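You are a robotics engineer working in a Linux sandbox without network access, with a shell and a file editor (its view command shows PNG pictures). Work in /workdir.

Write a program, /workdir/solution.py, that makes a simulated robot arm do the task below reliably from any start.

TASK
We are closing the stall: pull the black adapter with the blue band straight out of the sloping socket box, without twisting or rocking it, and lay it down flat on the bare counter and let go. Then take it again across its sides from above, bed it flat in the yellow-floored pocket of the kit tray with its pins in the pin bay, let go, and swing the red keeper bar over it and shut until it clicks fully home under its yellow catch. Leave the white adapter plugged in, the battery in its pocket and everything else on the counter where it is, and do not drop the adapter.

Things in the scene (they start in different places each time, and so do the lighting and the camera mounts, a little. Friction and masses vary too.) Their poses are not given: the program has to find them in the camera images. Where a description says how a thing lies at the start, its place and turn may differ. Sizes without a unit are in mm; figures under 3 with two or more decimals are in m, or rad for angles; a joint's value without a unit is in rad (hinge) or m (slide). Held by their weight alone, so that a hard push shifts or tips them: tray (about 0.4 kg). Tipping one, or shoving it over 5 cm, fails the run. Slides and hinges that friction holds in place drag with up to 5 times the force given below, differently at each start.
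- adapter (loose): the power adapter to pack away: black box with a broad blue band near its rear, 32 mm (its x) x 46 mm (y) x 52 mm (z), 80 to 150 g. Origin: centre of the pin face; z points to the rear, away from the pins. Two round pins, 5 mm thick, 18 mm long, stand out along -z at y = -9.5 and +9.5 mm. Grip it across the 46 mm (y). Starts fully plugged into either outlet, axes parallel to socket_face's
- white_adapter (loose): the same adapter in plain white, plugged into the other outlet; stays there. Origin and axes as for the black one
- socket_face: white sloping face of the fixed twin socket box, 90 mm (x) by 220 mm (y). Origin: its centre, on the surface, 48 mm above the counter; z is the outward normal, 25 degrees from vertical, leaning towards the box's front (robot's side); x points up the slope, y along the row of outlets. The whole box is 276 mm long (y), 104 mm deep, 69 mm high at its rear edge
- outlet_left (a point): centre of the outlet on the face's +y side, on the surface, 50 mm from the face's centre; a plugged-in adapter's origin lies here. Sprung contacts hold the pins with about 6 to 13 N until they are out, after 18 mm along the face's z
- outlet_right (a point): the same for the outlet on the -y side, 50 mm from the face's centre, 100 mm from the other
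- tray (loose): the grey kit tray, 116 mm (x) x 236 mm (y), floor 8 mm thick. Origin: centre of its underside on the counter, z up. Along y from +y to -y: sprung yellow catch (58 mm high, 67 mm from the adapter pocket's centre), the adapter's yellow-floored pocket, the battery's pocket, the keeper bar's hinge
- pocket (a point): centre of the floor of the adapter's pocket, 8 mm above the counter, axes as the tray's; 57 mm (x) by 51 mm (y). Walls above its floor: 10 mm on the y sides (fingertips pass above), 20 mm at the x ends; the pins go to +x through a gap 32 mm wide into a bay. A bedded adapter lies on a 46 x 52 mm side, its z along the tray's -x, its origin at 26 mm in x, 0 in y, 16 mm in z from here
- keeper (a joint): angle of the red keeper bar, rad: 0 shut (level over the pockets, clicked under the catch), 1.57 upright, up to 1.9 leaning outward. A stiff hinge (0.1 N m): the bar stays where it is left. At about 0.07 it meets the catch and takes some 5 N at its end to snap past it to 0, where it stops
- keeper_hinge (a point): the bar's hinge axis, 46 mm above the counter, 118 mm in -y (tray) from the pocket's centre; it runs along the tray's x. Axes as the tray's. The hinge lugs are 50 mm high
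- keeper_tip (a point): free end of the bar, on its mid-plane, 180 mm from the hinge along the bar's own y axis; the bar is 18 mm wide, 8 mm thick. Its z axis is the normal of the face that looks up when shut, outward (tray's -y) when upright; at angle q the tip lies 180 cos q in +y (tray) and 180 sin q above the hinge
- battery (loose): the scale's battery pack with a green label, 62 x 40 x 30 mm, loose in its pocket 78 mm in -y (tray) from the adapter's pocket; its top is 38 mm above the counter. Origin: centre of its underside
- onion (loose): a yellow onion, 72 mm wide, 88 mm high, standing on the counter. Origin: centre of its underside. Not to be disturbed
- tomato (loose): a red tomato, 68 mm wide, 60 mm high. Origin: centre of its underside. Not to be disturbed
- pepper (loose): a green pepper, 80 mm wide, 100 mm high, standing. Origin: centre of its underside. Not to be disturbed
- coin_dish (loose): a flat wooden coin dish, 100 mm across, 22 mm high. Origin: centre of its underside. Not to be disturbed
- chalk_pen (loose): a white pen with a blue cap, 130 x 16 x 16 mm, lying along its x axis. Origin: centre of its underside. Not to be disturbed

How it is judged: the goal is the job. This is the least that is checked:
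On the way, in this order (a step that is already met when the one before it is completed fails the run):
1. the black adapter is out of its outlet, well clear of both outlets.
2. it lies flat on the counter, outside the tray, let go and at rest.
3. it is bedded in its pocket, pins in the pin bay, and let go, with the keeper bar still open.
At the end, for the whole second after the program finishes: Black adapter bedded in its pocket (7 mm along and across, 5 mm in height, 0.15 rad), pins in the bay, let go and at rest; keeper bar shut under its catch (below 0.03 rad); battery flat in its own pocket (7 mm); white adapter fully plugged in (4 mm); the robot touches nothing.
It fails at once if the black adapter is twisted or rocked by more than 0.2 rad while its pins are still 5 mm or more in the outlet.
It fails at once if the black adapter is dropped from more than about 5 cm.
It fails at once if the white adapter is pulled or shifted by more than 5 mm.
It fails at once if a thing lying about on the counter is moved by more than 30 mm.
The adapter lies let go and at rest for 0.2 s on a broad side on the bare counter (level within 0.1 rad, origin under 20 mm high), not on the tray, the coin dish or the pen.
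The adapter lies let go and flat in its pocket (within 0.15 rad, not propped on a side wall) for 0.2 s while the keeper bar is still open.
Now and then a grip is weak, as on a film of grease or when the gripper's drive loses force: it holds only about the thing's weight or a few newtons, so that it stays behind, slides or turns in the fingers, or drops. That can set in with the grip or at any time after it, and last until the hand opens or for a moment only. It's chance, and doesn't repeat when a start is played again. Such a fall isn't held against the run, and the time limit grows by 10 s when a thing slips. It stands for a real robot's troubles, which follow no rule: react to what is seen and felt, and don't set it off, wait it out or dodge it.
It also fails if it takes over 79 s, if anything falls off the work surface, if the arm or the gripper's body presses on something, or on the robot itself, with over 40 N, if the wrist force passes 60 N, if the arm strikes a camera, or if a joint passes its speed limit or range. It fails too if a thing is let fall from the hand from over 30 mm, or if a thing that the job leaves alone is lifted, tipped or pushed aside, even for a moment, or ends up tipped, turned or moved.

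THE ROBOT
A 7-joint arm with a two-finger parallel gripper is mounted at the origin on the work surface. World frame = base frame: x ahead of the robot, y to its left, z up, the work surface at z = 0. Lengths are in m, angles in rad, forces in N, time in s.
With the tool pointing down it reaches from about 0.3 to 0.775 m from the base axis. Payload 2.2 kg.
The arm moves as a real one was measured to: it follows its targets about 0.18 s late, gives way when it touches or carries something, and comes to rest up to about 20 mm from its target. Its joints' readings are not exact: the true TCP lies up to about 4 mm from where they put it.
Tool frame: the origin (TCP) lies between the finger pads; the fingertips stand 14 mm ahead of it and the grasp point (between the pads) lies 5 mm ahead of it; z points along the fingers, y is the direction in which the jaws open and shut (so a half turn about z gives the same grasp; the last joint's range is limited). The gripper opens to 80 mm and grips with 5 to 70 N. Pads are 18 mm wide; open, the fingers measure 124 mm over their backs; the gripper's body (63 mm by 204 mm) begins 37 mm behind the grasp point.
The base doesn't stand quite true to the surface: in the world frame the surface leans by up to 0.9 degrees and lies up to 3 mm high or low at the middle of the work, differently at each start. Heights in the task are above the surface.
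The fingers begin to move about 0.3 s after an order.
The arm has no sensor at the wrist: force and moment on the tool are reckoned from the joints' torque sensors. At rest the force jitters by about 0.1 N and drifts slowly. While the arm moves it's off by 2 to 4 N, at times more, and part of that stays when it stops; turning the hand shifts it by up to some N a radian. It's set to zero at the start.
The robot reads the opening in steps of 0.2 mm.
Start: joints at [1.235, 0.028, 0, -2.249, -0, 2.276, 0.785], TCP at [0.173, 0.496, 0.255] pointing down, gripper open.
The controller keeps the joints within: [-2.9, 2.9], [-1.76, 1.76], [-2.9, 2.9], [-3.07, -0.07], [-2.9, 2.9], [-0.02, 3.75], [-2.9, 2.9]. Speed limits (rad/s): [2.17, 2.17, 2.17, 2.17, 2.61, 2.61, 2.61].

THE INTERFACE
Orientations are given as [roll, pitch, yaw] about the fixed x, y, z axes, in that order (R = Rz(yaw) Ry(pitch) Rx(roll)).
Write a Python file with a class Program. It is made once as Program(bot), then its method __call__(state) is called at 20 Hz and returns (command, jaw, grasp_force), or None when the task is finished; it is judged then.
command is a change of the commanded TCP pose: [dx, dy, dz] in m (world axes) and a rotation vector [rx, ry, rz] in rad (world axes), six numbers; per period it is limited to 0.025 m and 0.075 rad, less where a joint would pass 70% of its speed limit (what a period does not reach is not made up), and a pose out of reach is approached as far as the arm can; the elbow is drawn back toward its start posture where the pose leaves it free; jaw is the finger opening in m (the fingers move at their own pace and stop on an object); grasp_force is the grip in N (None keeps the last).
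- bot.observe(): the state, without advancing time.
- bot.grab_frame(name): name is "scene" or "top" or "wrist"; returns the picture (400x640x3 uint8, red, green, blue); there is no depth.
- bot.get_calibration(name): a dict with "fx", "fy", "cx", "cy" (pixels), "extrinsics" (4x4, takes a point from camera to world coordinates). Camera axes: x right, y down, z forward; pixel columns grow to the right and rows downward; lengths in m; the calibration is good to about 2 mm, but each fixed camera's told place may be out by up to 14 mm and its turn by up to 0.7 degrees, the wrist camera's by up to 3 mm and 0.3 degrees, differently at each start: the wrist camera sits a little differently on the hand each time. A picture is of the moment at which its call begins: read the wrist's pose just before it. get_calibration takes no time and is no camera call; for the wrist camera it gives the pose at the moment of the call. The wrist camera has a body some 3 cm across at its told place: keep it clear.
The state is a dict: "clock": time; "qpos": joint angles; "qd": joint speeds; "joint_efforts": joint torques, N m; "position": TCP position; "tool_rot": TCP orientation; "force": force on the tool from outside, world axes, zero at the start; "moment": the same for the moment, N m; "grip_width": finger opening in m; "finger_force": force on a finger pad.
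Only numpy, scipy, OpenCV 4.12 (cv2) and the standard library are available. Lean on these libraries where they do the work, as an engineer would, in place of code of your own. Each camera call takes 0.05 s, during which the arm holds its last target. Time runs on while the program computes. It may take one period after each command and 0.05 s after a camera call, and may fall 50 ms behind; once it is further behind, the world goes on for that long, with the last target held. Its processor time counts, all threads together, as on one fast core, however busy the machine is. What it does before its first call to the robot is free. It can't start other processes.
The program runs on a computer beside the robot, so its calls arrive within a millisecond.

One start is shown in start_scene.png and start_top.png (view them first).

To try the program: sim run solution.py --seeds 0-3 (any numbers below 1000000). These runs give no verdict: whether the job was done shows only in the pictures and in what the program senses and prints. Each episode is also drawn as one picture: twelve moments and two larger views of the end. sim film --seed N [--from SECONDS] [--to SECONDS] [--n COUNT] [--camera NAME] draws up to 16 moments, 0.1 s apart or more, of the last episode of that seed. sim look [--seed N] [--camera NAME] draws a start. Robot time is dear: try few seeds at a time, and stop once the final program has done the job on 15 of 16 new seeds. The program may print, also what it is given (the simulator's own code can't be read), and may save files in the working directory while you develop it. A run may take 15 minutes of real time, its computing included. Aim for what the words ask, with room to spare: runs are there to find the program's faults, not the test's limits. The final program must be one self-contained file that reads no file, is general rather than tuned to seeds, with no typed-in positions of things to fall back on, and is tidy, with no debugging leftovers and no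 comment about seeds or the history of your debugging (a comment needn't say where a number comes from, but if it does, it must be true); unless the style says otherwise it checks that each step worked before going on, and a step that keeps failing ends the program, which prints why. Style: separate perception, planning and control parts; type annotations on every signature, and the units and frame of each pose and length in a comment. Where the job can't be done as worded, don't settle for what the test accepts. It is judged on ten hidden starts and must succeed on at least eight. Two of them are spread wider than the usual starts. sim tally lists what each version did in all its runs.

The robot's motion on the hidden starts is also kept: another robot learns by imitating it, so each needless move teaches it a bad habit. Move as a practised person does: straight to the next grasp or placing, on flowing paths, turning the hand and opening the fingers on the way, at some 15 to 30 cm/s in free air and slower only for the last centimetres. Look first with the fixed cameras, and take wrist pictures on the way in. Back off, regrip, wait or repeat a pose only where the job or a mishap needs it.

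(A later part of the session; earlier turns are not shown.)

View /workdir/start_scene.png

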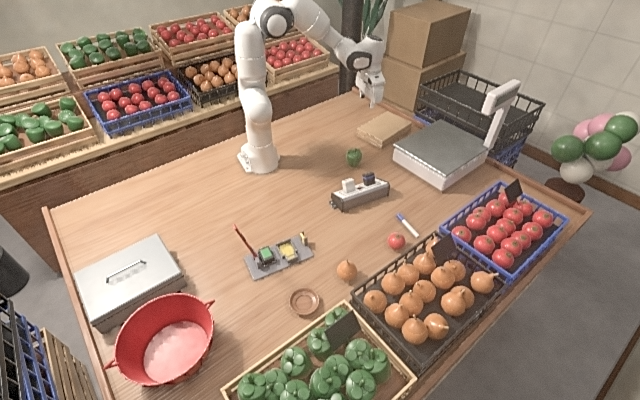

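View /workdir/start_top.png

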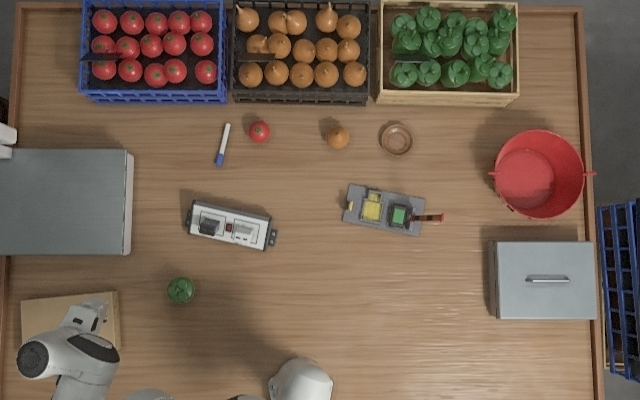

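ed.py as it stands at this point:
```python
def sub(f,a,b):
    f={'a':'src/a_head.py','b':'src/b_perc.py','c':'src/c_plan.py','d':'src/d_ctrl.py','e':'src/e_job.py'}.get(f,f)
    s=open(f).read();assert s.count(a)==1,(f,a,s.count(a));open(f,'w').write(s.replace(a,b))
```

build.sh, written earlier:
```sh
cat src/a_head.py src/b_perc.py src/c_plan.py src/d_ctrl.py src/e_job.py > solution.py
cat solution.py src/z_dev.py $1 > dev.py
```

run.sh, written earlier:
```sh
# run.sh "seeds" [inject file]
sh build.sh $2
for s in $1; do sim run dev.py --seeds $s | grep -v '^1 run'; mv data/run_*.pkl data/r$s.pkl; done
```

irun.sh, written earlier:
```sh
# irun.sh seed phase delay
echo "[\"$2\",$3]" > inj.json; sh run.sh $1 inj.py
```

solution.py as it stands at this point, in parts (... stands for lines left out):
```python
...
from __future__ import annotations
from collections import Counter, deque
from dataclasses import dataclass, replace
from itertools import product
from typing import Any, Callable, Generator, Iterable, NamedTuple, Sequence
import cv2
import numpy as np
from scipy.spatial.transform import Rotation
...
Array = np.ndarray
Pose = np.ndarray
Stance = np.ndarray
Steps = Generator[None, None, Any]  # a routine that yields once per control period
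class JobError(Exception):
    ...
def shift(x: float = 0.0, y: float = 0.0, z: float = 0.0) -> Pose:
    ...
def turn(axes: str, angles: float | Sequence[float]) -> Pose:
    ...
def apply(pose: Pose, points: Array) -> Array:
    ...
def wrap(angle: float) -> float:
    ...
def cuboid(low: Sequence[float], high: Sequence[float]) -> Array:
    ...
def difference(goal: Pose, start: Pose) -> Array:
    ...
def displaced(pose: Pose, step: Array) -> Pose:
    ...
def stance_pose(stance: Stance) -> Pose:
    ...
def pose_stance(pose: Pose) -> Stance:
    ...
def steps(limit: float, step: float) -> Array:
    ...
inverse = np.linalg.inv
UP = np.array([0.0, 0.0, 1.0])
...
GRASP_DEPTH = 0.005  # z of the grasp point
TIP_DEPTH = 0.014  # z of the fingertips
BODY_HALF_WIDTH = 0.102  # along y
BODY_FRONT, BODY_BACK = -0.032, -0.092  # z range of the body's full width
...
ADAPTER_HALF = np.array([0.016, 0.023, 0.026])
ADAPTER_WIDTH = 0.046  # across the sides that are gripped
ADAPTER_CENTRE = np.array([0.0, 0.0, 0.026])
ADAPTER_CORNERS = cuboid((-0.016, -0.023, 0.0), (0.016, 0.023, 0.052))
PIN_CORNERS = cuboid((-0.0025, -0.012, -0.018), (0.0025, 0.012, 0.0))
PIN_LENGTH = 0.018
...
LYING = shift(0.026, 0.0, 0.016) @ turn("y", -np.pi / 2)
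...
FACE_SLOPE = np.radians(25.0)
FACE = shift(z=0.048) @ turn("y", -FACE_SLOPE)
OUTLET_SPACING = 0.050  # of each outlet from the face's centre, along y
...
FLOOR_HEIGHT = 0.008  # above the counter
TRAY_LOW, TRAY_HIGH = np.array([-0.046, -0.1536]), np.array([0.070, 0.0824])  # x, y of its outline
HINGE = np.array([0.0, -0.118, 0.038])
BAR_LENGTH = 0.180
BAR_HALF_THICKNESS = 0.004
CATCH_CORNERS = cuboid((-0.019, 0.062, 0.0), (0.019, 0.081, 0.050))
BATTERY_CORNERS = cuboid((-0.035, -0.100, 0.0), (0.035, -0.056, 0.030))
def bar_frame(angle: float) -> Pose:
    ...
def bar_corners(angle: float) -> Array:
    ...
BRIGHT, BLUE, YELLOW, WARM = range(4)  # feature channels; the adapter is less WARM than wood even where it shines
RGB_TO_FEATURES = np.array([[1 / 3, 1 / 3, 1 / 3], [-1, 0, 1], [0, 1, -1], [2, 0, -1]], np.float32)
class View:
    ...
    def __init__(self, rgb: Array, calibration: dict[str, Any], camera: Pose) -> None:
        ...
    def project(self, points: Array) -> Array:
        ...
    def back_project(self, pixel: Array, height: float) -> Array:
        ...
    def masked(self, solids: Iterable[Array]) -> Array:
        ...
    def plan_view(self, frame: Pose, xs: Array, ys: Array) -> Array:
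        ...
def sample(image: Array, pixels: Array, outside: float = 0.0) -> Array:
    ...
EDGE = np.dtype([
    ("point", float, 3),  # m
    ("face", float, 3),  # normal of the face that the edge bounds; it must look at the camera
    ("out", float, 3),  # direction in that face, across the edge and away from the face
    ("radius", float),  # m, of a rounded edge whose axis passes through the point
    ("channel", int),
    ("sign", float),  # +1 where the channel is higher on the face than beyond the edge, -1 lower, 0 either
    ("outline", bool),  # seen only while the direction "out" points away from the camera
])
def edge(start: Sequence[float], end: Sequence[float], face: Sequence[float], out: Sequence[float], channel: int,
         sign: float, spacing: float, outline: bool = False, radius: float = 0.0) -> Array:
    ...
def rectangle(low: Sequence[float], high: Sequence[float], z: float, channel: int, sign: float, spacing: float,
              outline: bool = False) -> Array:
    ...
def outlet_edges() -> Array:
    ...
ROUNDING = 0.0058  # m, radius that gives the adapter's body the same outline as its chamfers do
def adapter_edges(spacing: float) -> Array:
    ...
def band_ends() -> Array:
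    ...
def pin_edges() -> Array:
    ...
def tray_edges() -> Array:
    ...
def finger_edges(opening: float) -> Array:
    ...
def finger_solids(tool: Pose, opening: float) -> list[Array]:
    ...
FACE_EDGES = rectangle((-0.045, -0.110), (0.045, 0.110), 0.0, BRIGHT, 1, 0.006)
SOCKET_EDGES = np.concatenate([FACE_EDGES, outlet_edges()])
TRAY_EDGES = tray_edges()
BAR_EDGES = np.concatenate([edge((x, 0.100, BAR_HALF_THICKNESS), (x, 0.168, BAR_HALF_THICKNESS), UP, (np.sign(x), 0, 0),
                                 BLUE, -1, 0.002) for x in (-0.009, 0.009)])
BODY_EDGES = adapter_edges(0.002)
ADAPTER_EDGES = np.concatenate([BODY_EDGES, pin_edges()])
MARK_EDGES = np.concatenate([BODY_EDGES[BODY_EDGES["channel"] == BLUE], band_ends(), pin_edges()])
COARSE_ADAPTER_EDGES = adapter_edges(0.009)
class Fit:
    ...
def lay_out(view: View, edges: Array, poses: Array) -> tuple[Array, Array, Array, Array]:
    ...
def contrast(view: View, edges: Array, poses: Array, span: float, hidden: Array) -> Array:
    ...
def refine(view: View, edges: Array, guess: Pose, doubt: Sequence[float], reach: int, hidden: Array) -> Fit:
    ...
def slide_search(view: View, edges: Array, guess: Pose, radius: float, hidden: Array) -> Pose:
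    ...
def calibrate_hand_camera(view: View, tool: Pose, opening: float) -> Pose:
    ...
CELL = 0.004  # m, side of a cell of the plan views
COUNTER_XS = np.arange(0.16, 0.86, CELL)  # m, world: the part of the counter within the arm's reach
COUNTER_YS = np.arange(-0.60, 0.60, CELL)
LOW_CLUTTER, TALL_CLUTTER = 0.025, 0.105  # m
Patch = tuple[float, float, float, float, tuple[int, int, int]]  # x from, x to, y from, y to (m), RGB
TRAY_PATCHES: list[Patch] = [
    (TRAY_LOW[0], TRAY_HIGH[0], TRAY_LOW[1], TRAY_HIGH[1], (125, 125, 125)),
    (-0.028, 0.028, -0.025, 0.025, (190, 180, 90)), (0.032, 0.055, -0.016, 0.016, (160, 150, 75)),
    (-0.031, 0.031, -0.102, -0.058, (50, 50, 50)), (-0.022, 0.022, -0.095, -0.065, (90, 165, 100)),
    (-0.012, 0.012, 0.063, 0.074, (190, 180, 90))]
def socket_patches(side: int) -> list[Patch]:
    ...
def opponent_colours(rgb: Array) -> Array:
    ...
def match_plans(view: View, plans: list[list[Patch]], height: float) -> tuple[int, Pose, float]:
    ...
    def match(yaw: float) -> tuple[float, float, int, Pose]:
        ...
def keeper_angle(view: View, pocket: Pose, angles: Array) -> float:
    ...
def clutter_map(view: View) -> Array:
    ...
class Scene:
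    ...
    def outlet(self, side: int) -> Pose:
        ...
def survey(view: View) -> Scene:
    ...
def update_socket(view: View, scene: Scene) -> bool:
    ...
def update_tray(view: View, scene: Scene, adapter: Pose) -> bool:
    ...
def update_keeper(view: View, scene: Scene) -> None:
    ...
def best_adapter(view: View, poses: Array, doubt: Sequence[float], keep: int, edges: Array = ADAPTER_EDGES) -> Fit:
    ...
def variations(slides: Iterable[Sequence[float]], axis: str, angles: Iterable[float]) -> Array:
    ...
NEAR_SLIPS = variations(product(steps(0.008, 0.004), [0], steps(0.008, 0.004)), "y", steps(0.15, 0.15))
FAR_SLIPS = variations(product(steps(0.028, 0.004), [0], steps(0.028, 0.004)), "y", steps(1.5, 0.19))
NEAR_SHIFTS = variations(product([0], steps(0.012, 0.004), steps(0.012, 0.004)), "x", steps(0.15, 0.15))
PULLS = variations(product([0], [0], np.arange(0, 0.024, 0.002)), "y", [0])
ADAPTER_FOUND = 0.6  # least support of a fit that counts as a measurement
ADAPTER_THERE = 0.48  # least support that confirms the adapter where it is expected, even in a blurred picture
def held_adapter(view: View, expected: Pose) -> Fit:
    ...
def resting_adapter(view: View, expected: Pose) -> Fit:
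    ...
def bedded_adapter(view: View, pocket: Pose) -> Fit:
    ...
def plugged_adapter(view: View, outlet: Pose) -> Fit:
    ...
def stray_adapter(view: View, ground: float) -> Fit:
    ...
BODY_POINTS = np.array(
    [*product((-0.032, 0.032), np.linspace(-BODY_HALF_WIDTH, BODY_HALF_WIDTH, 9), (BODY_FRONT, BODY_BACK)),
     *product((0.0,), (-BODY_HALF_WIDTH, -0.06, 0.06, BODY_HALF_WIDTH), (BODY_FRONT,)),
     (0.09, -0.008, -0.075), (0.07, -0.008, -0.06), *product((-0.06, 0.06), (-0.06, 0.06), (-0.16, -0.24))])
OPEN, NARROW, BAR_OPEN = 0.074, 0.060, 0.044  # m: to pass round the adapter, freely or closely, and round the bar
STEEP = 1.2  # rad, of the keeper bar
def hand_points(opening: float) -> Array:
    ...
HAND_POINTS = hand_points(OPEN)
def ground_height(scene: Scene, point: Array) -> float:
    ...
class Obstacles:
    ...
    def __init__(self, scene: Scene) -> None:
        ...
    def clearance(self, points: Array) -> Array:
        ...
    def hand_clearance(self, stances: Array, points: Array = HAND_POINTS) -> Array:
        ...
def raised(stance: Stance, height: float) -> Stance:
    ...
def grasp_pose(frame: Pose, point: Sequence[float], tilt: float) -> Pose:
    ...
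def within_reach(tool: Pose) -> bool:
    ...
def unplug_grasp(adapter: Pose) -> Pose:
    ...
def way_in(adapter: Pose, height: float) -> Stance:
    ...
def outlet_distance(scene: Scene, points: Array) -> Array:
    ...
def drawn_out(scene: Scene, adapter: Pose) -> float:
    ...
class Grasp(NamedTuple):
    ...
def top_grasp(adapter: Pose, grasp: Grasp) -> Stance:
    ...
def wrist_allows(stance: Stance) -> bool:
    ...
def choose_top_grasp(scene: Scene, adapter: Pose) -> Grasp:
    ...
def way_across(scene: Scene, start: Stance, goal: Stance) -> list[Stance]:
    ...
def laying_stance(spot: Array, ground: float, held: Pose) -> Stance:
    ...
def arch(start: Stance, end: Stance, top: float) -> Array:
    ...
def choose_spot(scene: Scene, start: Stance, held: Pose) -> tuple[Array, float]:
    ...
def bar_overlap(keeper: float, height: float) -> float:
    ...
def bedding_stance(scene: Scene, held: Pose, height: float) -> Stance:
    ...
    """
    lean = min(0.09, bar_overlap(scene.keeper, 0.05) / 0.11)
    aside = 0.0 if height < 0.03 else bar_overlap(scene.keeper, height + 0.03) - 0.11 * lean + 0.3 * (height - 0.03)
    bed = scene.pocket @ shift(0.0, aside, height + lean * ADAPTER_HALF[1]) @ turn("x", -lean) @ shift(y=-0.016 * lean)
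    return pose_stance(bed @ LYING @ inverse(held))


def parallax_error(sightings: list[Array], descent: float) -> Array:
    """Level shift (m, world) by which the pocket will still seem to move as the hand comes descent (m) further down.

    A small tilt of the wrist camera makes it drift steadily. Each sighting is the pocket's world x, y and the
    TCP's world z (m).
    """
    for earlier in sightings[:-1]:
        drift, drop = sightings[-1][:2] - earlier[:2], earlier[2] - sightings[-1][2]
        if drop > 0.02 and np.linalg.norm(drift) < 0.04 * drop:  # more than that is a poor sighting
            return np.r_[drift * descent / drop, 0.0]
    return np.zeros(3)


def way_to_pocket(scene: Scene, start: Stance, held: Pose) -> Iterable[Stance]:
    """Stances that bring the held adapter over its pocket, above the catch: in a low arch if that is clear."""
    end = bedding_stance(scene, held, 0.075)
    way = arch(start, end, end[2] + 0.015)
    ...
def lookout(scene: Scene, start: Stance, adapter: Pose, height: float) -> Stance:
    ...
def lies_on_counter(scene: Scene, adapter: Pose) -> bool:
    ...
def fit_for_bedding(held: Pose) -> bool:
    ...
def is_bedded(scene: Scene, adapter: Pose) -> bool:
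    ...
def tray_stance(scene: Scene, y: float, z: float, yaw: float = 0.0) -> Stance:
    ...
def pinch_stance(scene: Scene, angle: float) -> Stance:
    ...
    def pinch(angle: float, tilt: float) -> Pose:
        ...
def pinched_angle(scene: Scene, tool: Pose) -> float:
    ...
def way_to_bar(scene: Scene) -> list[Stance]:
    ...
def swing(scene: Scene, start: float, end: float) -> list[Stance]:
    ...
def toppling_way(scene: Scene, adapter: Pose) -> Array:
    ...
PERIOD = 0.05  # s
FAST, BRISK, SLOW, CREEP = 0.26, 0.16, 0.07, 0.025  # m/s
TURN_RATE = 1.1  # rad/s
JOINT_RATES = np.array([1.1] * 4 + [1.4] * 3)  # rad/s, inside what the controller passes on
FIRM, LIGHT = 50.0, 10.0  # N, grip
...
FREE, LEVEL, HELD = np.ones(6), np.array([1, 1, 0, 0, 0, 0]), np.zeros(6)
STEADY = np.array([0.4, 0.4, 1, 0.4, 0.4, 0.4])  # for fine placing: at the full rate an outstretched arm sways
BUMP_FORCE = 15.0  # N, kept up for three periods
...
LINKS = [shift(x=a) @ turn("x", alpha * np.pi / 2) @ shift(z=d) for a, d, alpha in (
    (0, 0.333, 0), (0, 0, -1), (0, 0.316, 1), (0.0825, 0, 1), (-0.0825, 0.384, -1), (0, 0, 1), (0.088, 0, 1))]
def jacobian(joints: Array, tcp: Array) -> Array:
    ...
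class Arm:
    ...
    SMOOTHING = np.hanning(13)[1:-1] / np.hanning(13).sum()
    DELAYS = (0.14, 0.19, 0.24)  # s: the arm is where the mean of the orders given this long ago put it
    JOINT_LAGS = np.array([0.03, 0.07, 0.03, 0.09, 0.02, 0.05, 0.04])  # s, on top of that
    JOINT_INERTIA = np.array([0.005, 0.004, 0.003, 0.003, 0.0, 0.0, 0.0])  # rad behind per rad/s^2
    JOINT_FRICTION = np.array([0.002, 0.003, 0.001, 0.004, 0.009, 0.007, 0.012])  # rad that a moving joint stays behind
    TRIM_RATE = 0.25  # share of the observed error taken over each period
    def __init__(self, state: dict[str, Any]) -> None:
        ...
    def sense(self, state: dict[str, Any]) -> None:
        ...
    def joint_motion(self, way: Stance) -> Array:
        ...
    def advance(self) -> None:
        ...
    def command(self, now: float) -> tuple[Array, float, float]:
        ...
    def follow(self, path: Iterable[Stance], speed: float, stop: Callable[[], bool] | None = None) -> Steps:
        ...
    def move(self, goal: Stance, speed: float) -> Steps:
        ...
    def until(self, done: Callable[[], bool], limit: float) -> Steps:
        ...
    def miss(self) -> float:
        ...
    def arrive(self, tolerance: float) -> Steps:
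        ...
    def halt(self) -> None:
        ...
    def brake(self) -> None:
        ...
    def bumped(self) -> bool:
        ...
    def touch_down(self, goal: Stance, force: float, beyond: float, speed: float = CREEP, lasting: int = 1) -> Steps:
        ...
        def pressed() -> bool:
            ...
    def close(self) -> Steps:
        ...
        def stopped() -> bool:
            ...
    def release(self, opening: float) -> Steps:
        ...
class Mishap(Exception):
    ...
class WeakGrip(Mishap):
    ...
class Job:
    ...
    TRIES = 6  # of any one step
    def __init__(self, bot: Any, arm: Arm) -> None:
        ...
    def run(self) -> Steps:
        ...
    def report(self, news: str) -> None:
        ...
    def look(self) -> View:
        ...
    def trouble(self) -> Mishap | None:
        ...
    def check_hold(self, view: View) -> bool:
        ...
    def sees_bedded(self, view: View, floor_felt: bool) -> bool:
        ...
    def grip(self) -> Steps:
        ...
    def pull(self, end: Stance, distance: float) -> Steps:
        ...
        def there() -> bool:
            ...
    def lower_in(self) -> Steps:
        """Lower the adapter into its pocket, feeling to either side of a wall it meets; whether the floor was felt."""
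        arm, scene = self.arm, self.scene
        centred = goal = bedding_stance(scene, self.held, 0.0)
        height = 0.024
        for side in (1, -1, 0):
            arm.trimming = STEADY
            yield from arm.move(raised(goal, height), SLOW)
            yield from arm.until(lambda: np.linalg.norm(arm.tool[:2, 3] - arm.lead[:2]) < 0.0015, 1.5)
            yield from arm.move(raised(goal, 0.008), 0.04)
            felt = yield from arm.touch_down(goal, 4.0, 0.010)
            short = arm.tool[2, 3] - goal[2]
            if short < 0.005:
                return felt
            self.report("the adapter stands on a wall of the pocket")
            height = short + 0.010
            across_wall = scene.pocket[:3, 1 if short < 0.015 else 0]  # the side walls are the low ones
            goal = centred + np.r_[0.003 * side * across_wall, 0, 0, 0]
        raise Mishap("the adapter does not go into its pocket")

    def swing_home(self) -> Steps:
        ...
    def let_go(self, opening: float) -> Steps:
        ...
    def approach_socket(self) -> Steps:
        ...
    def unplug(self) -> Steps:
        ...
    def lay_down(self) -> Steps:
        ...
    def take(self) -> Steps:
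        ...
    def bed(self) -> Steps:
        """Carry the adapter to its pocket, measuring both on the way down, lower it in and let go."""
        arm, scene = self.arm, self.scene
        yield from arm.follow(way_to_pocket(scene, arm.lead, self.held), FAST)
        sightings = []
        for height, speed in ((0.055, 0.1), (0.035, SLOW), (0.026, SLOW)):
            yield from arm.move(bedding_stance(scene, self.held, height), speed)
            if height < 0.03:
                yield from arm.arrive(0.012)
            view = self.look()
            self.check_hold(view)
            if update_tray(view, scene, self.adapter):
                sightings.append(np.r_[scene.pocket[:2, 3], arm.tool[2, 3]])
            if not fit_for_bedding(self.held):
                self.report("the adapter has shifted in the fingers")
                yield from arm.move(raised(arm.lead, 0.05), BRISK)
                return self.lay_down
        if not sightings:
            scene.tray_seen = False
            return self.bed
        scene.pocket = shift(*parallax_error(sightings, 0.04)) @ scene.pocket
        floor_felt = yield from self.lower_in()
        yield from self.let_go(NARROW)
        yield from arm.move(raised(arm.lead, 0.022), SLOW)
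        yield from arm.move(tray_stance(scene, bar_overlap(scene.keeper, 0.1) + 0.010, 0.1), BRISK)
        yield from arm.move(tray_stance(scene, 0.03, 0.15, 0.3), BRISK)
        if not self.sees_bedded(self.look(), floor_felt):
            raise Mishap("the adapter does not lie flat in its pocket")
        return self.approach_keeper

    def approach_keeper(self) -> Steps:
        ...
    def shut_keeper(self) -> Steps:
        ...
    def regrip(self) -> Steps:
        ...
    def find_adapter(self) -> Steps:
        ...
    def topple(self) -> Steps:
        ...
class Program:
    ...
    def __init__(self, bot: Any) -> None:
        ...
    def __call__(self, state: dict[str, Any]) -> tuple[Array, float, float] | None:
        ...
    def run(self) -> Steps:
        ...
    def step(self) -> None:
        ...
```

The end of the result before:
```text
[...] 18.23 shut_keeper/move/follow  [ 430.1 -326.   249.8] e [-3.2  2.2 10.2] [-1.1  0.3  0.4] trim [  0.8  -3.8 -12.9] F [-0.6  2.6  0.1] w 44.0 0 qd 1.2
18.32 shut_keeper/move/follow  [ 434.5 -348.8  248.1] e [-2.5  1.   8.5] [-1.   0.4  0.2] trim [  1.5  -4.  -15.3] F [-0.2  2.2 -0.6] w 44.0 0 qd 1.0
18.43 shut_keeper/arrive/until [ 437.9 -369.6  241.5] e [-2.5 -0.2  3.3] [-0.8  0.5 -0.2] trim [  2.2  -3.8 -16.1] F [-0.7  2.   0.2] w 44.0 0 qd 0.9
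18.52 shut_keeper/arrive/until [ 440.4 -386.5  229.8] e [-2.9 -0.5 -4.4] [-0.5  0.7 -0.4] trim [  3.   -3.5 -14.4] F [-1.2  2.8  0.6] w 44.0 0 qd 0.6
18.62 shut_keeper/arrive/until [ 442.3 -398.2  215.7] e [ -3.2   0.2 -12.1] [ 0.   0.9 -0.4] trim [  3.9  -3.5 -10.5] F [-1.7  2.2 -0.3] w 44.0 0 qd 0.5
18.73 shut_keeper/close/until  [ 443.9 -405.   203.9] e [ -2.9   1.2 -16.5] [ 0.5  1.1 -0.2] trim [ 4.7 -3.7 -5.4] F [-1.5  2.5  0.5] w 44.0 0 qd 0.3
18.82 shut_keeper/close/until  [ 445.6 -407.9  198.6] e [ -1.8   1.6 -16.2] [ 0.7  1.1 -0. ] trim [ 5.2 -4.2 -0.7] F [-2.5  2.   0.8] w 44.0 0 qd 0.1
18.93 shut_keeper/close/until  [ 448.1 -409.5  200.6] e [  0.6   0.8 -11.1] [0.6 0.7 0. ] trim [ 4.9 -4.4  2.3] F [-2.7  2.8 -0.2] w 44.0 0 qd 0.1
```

```bash
cd /workdir && sim film --seed 114 --from 14.3 --to 15.8 --n 16 --camera wrist; sim film --seed 106 --from 14.2 --to 17.2 --n 16 --camera wrist; ls data | head -80
```

```text
picture: /workdir/pics/part_4_114.png
picture: /workdir/pics/part_5_106.png
ex.pkl
r0.pkl
r1.pkl
r101.pkl
r102.pkl
r114.pkl
r2.pkl
r20.pkl
r21.pkl
r22.pkl
r23.pkl
r24.pkl
r25.pkl
r26.pkl
r27.pkl
r28.pkl
r29.pkl
r3.pkl
r4.pkl
r5.pkl
r6.pkl
r7.pkl
r8.pkl
r9.pkl
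s0.pkl
s1.pkl
s10.pkl
s11.pkl
s12.pkl
s13.pkl
s14.pkl
s15.pkl
s2.pkl
s3.pkl
s4.pkl
s5.pkl
s6.pkl
s7.pkl
s8.pkl
s9.pkl
sid.pkl
```

View /workdir/pics/part_4_114.png

View /workdir/pics/part_5_106.png

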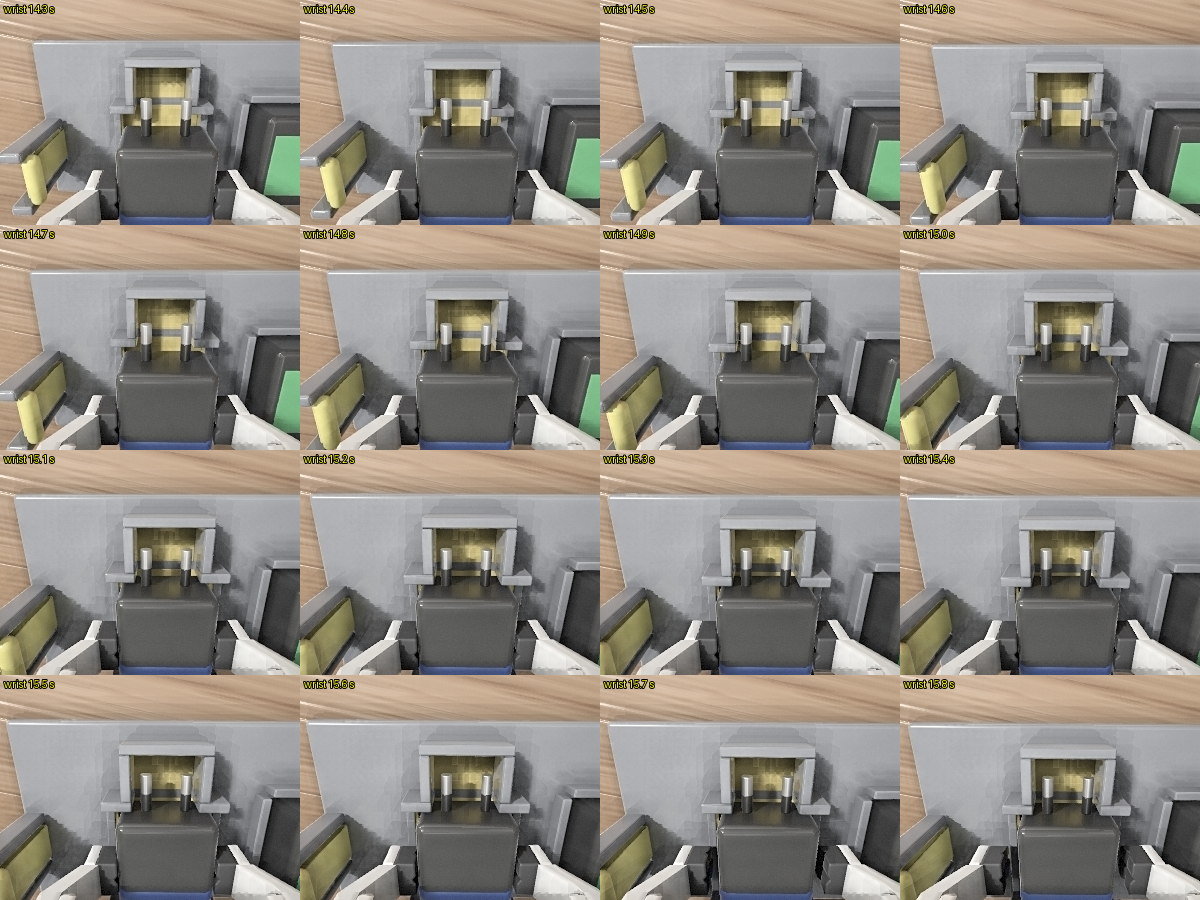

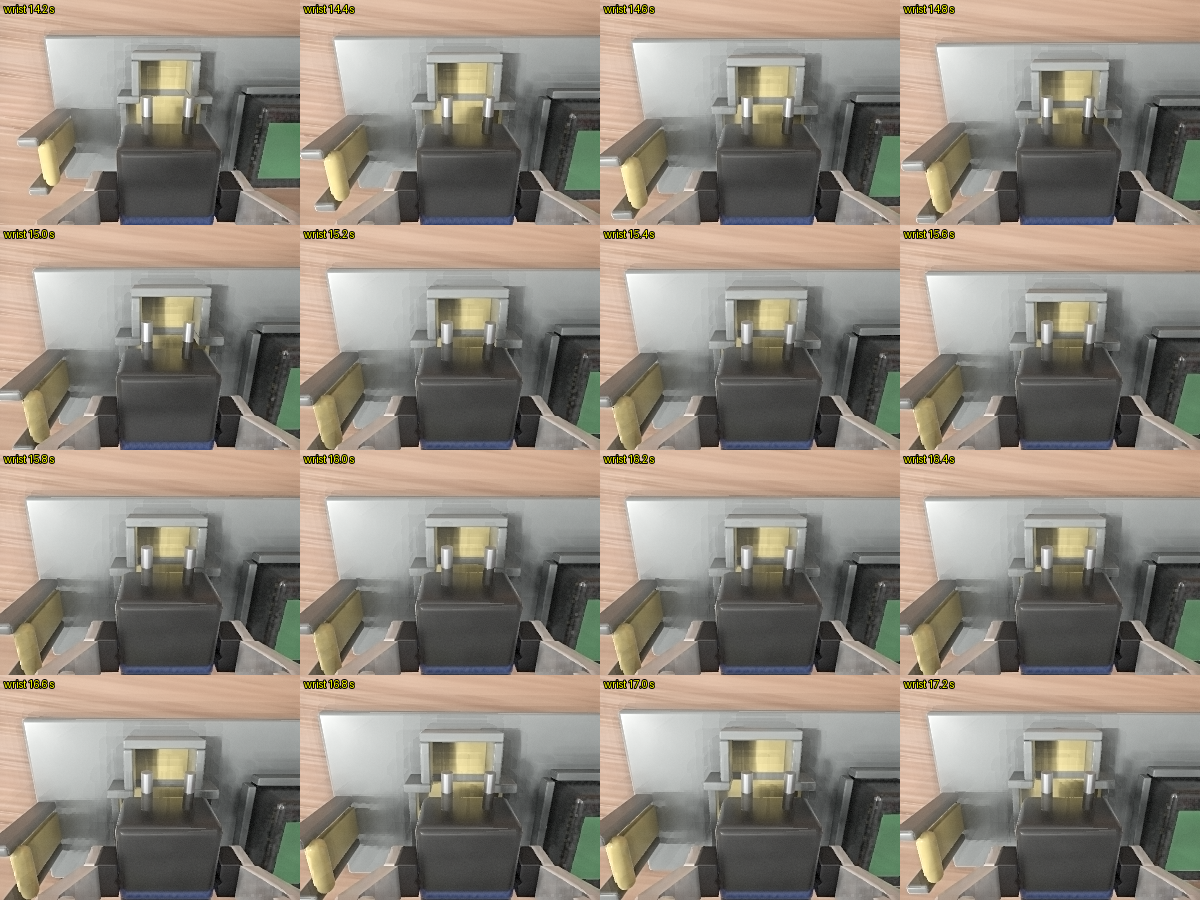

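```bash
cd /workdir && ls -lt data/r*.pkl | head -24; python3 t12.py 114 29 9 28 101 102 20 22 23 4 6 24 25 2>&1; cat t14.py
```

```text
-rw-r--r-- 1 agent agent 16507567 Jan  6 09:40 data/r114.pkl
-rw-r--r-- 1 agent agent 17627585 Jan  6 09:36 data/r27.pkl
-rw-r--r-- 1 agent agent 16525967 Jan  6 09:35 data/r9.pkl
-rw-r--r-- 1 agent agent 16498525 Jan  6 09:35 data/r29.pkl
-rw-r--r-- 1 agent agent 16515555 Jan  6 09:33 data/r28.pkl
-rw-r--r-- 1 agent agent 16531904 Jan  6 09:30 data/r26.pkl
-rw-r--r-- 1 agent agent 16534237 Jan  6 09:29 data/r101.pkl
-rw-r--r-- 1 agent agent 16503145 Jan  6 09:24 data/r102.pkl
-rw-r--r-- 1 agent agent 17546368 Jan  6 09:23 data/r25.pkl
-rw-r--r-- 1 agent agent 18703317 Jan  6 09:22 data/r24.pkl
-rw-r--r-- 1 agent agent 16506096 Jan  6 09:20 data/r23.pkl
-rw-r--r-- 1 agent agent 17548304 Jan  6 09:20 data/r22.pkl
-rw-r--r-- 1 agent agent 19680991 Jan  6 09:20 data/r21.pkl
-rw-r--r-- 1 agent agent 16510010 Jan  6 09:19 data/r20.pkl
-rw-r--r-- 1 agent agent 22857648 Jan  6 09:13 data/r8.pkl
-rw-r--r-- 1 agent agent 16507913 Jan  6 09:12 data/r7.pkl
-rw-r--r-- 1 agent agent 31256122 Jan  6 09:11 data/r2.pkl
-rw-r--r-- 1 agent agent 16465294 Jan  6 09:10 data/r5.pkl
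-rw-r--r-- 1 agent agent 16470143 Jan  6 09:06 data/r1.pkl
-rw-r--r-- 1 agent agent 17527703 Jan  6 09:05 data/r6.pkl
-rw-r--r-- 1 agent agent 18619103 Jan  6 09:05 data/r4.pkl
-rw-r--r-- 1 agent agent 21754389 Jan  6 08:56 data/r0.pkl
-rw-r--r-- 1 agent agent 18610202 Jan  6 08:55 data/r3.pkl
114 looks [-1.3 -0.9] [-0.6 -0.6] [0. 0.] [-0.4 -0.3] held y -0.2 entry [ 1.8  1.6 24.8] release [ 2.6  0.1 16.2] seen [ 1.6 -1.3 16. ] aim [1.  0.8]
29 looks [ 0.4 -1.8] [-0.2 -0.4] [-0.  0.] [-0.1  0.2] held y -0.5 entry [-0.3  0.3 24.3] release [ 2.3 -0.5 17.8] seen [ 1.6 -1.9 17.1] aim [-0.1 -0. ]
9 looks [ 0.4 -1.1] [ 0.  -0.9] [0. 0.] [ 0.2 -0.2] held y -0.0 entry [-0.6  2.3 24.7] release [ 2.  -1.  17.9] seen [ 1.4 -2.4 16.7] aim [-0.5  0.9]
28 looks [-0.2 -1. ] [-0.2 -0.6] [0. 0.] [-0.  -0.4] held y -0.1 entry [-0.   1.3 24.4] release [ 2.   1.1 16.8] seen [ 1.7 -0.2 16. ] aim [0.2 1.1]
101 looks [-0.8 -1.4] [-0.5 -0.6] [ 0. -0.] [-0.2 -0.5] held y -0.2 entry [-0.1  0.5 25.8] release [ 2.9 -0.7 16.8] seen [ 1.7 -2.4 16.4] aim [0.5 0.5]
102 looks [-1.1 -1.3] [-0.3 -0.5] [ 0. -0.] [-0.5 -0.3] held y -0.2 entry [-0.7  2.  25.6] release [ 2.3  1.2 16.9] seen [ 1.9 -0.2 16.3] aim [-0.   1.7]
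20 looks [-1.5 -0.5] [-0.6 -0.2] [ 0. -0.] [-0.4 -0.4] held y 0.3 entry [ 0.9  1.8 25.8] release [ 1.3 -1.2 17.5] seen [-0.1 -2.1 16.9] aim [0.  1.7]
22 looks [-0.2 -1.3] [-0.2 -0.9] [-0.  0.] [-0.1 -0.8] held y 0.1 entry [-0.3  0.6 24.2] release [ 2.1 -1.6 16.9] seen [ 1.6 -2.9 15.9] aim [-0.1 -0.5]
23 looks [-1.  -1.1] [-0.4 -0.6] [-0.  0.] [-0.4 -0.6] held y 0.2 entry [-0.3 -0.4 25.8] release [ 1.2 -0.9 17.4] seen [ 0.2 -2.5 16.7] aim [-0.  -0.9]
4 looks [-1.2 -1.3] [-0.6 -0.6] [0. 0.] [-5.4 -6.8] held y -0.3 entry [-0.2  0.5 25.8] release [ 1.3 -1.7 17.8] seen [ 1.2 -1.8 16.8] aim [-0.  -0.3]
Traceback (most recent call last):
  File "/workdir/t12.py", line 17, in <module>
    c=w.project(apply(sc.pocket,[.03,0,.02])).astype(int);ims.append(draw(S,w,[(TRAY_EDGES,sc.pocket,(0,0,255)),(MARK_EDGES,f.pose,(0,255,0))],crop=(c[0]-80,c[1]-60,c[0]+80,c[1]+130),sc=3)[:570]);ims[-1]=cv2.resize(ims[-1],(480,570));cv2.putText(ims[-1],s,(5,20),0,.7,(255,255,255),2)
                                                                                                                                                                                                            ~~~~~~~~~~^^^^^^^^^^^^^^^^^^^
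cv2.error: OpenCV(4.12.0) /io/opencv/modules/imgproc/src/resize.cpp:4208: error: (-215:Assertion failed) !ssize.empty() in function 'resize'

import pickle,sys,numpy as np,cv2
from solution import *
from dv import grid
ims=[]
for s in sys.argv[1:]:
  L=pickle.load(open(f'data/r{s}.pkl','rb'));K=[k for k in L['ticks'] if k['ph'].startswith('bed')];n=next(i for i,k in enumerate(K) if 'let_go' in k['ph'] or i==len(K)-1);K=K[max(0,n-55):n]
  im=np.full((240,480,3),255,'u1');Y=lambda v:int(120-v*1000*20)
  for v in(-.0025,0,.0025):cv2.line(im,(0,Y(v)),(480,Y(v)),(200,200,200))
  g=K[-1]
  for f,c in((lambda k:k['st']['position'][1]-g['lead'][1],(0,0,255)),(lambda k:k['exp'][1]-g['lead'][1],(0,0,0)),(lambda k:k['trim'][1]-g['trim'][1],(255,0,0)),(lambda k:k['cmd'][1,3]-g['cmd'][1,3],(255,200,0)),(lambda k:k['st']['position'][0]-g['lead'][0],(0,180,0))):
    cv2.polylines(im,[np.array([(int(480+(k['st']['clock']-g['st']['clock'])*160),Y(f(k))) for k in K])],False,c,1,cv2.LINE_AA)
  for h in(.02,.01):
    t=next(k['st']['clock'] for k in K if k['st']['position'][2]<g['st']['position'][2]+h);x=int(480+(t-g['st']['clock'])*160);cv2.line(im,(x,0),(x,240),(150,150,150))
  cv2.putText(im,'%s r=%.2f'%(s,np.hypot(*g['lead'][:2])),(5,230),0,.6,(0,0,0),1);ims.append(cv2.copyMakeBorder(im,1,1,1,1,0))
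cv2.imwrite('m.png',grid(ims,4))
```

```bash
cd /workdir && cat > t15.py <<'E'
import pickle,sys,numpy as np
from solution import *
np.set_printoptions(precision=1,suppress=True,linewidth=220,formatter={'float':lambda v:'%5.1f'%v})
H=[45,40,35,30,26,23,20,17,14,10,6,3]
print('height'.ljust(22),np.array(H,float))
for ax in(0,1):
 for s in sys.argv[1:]:
  L=pickle.load(open(f'data/r{s}.pkl','rb'));K=[k for k in L['ticks'] if k['ph'].startswith('bed')];n=next(i for i,k in enumerate(K) if 'let_go' in k['ph'] or i==len(K)-1);K=K[:n]
  g=K[-1];aim=[k for k in K if 'touch' in k['ph']][-3]['lead'];z0=g['st']['position'][2]
  r=[next(k for k in K[25:] if k['st']['position'][2]<z0+h/1000) for h in H]
  print('xy'[ax],s.ljust(4),'r %.2f b %5.2f '%(np.hypot(*aim[:2]),np.arctan2(aim[1],aim[0])),np.array([(k['st']['position'][ax]-aim[ax])*1000 for k in r]))
E
python3 t15.py 114 29 9 28 101 102 20 22 23 24 25
```

```text
height                 [ 45.0  40.0  35.0  30.0  26.0  23.0  20.0  17.0  14.0  10.0   6.0   3.0]
x 114  r 0.50 b -0.56  [ -0.9  -1.2  -1.3  -1.2  -0.8   0.8   1.0   1.0   0.8   0.7   0.7   0.6]
x 29   r 0.63 b -0.12  [ -6.3  -1.3  -0.7  -0.5  -0.4  -0.3  -0.2  -0.2  -0.2  -0.1  -0.0   0.1]
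x 9    r 0.61 b -0.17  [ -0.7  -0.6  -0.5  -0.5  -0.3   0.0   0.2   0.3   0.3   0.3   0.1  -0.1]
x 28   r 0.51 b -0.28  [  1.1   0.2  -0.4  -0.2   0.7   0.6   0.3  -0.1  -0.2  -0.2  -0.1   0.1]
x 101  r 0.59 b -0.46  [ -3.0  -2.7  -2.4  -1.6  -0.4   1.1   0.7   0.2  -0.1  -0.5  -0.8  -0.7]
x 102  r 0.46 b -0.31  [  0.7   0.7   1.1   1.2   1.6   1.3   0.9   0.4  -0.1  -0.6  -0.7  -0.5]
x 20   r 0.50 b -0.75  [  0.9   1.2   1.9   1.9   1.6   1.0   0.3   0.7   0.9   0.9   0.3  -0.3]
x 22   r 0.54 b -0.21  [ -1.6  -1.1  -0.8  -0.3   0.3   0.7   0.7   0.5   0.3   0.1  -0.0  -0.1]
x 23   r 0.51 b -0.49  [ -1.8  -0.8   1.0   1.0   1.4   1.0   0.7   0.4   0.2  -0.1  -0.2  -0.2]
x 24   r 0.55 b -0.42  [ -1.2  -1.0  -0.2   1.1   1.0   0.6   0.4   0.2   0.2   0.2   0.0   0.9]
x 25   r 0.44 b -0.28  [ -4.2  -4.1  -3.4  -1.7  -0.8   0.1   0.7   1.3   1.3   1.0   0.6   0.2]
y 114  r 0.50 b -0.56  [  0.2   0.0  -0.2  -0.9  -1.4  -0.3   0.3   0.7   1.0   1.1   1.1   0.9]
y 29   r 0.63 b -0.12  [  8.8   4.5   0.8  -2.6  -2.9  -1.3  -0.2   0.1   0.4   0.3   0.2   0.1]
y 9    r 0.61 b -0.17  [ -1.4  -0.7   0.1   0.1  -0.4  -0.3   0.6   1.4   2.0   1.9   1.1  -0.1]
y 28   r 0.51 b -0.28  [ -2.6  -2.6  -1.8  -1.5  -0.5   0.6   0.7   0.6   0.6   0.4   0.3   0.3]
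y 101  r 0.59 b -0.46  [  0.6  -0.8  -1.0  -1.0  -0.4   1.6   1.5   1.2   0.9   0.1  -0.8  -1.3]
y 102  r 0.46 b -0.31  [ -3.3  -3.0  -2.1  -1.9  -1.3   0.7   1.2   0.9   0.4   0.1   0.0  -0.0]
y 20   r 0.50 b -0.75  [ -4.1  -2.9   0.6   0.6   0.9  -0.0  -0.4   0.2   0.5   0.5  -0.1  -0.8]
y 22   r 0.54 b -0.21  [ -2.1  -1.8  -1.4  -0.6   0.3   1.3   1.6   1.7   1.7   1.5   0.9  -0.2]
y 23   r 0.51 b -0.49  [  0.5   0.7   2.5   2.5   1.8   0.7   0.3   0.3   0.4   0.6   0.5   0.3]
y 24   r 0.55 b -0.42  [ -1.2  -0.7   0.1   0.5   0.7   0.9   1.0   1.2   1.3   1.1  -0.0  -0.9]
y 25   r 0.44 b -0.28  [ -0.6  -1.1  -1.2  -1.2  -1.3  -1.1  -0.6  -0.6  -0.5  -0.3  -0.2  -0.0]
```

```bash
cd /workdir && cp solution.py solution_v2.py && cat > e1.py <<'E'
from ed import sub
sub('c','''def parallax_error(sightings: list[Array], descent: float) -> Array:
    """Level shift (m, world) by which the pocket will still seem to move as the hand comes descent (m) further down.

    A small tilt of the wrist camera makes it drift steadily. Each sighting is the pocket's world x, y and the
    TCP's world z (m).
    """
    for earlier in sightings[:-1]:
        drift, drop = sightings[-1][:2] - earlier[:2], earlier[2] - sightings[-1][2]
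        if drop > 0.02 and np.linalg.norm(drift) < 0.04 * drop:  # more than that is a poor sighting
            return np.r_[drift * descent / drop, 0.0]
    return np.zeros(3)
''','''def pocket_at_entry(pocket: Pose, sightings: list[Array]) -> Pose:
    """Where the pocket will seem to be once the adapter has come down to its walls.

    A small tilt of the wrist camera makes it drift steadily. Each sighting is the pocket's world x, y and the
    TCP's world z (m).
    """
    descents = np.array([0.015, 0.030])  # m, from the last sighting to the high x walls and to the low y walls
    for earlier in sightings[:-1]:
        drift, drop = sightings[-1][:2] - earlier[:2], earlier[2] - sightings[-1][2]
        if drop > 0.02 and np.linalg.norm(drift) < 0.04 * drop:  # more than that is a poor sighting
            return pocket @ shift(*(drift @ pocket[:2, :2] * descents / drop))
    return pocket


def way_off_wall(scene: Scene, adapter: Pose, height: float) -> Array:
    """World direction from the wall that holds the adapter height (m) above its bed towards the pocket's middle."""
    axis = 1 if height < 0.015 else 0
    offset = apply(inverse(scene.pocket) @ adapter, ADAPTER_CENTRE)[axis]
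    return -np.copysign(1.0, offset) * scene.pocket[:3, axis]
''')
sub('e','scene.pocket = shift(*parallax_error(sightings, 0.04)) @ scene.pocket','scene.pocket = pocket_at_entry(scene.pocket, sightings)')
sub('e','''        """Lower the adapter into its pocket, feeling to either side of a wall it meets; whether the floor was felt."""
        arm, scene = self.arm, self.scene
        centred = goal = bedding_stance(scene, self.held, 0.0)
        height = 0.024
        for side in (1, -1, 0):
            arm.trimming = STEADY
            yield from arm.move(raised(goal, height), SLOW)
            yield from arm.until(lambda: np.linalg.norm(arm.tool[:2, 3] - arm.lead[:2]) < 0.0015, 1.5)
            yield from arm.move(raised(goal, 0.008), 0.04)
            felt = yield from arm.touch_down(goal, 4.0, 0.010)
            short = arm.tool[2, 3] - goal[2]
            if short < 0.005:
                return felt
            self.report("the adapter stands on a wall of the pocket")
            height = short + 0.010
            across_wall = scene.pocket[:3, 1 if short < 0.015 else 0]  # the side walls are the low ones
            goal = centred + np.r_[0.003 * side * across_wall, 0, 0, 0]
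        raise Mishap("the adapter does not go into its pocket")
''','''        """Lower the adapter into its pocket, easing it off any wall that it meets; whether the floor was felt."""
        arm, scene = self.arm, self.scene
        goal = bedding_stance(scene, self.held, 0.0)
        goal[:3] -= 0.0008 * scene.pocket[:3, 0]  # the hand creeps forward by about this much as it slows
        arm.trimming = STEADY
        yield from arm.move(raised(goal, 0.024), SLOW)
        yield from arm.until(lambda: np.linalg.norm(arm.tool[:2, 3] - arm.lead[:2]) < 0.0015, 1.5)
        for nudge in (0.0015, -0.0025, 0.003, 0.0):  # m, off the wall as seen, in case the picture is a little out
            yield from arm.move(raised(goal, 0.008), 0.04)
            felt = yield from arm.touch_down(goal, 4.0, 0.010)
            short = arm.tool[2, 3] - goal[2]
            if short < 0.005:
                return felt
            self.report("the adapter stands on a wall of the pocket")
            view = self.look()
            self.check_hold(view)
            update_tray(view, scene, self.adapter)
            goal = bedding_stance(scene, self.held, 0.0)
            goal[:3] += nudge * way_off_wall(scene, self.adapter, short)
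            arm.trimming = STEADY
            yield from arm.move(raised(goal, short + 0.005), SLOW)
            yield from arm.arrive(0.002)
        raise Mishap("the adapter does not go into its pocket")
''')
E
python3 e1.py; sh build.sh; ls inj* 2>/dev/null; cat irun.sh; grep -l "bedding\|pocket" *.py | head -20
```

```text
inj.json
inj.py
inj2.py
# irun.sh seed phase delay
echo "[\"$2\",$3]" > inj.json; sh run.sh $1 inj.py
b0.py
dev.py
e1.py
old.py
perc.py
sm.py
solution.py
solution_v2.py
t1.py
t10.py
t11.py
t12.py
t13.py
t2.py
t3.py
t5.py
t6.py
t7.py
t8.py
t9.py
```

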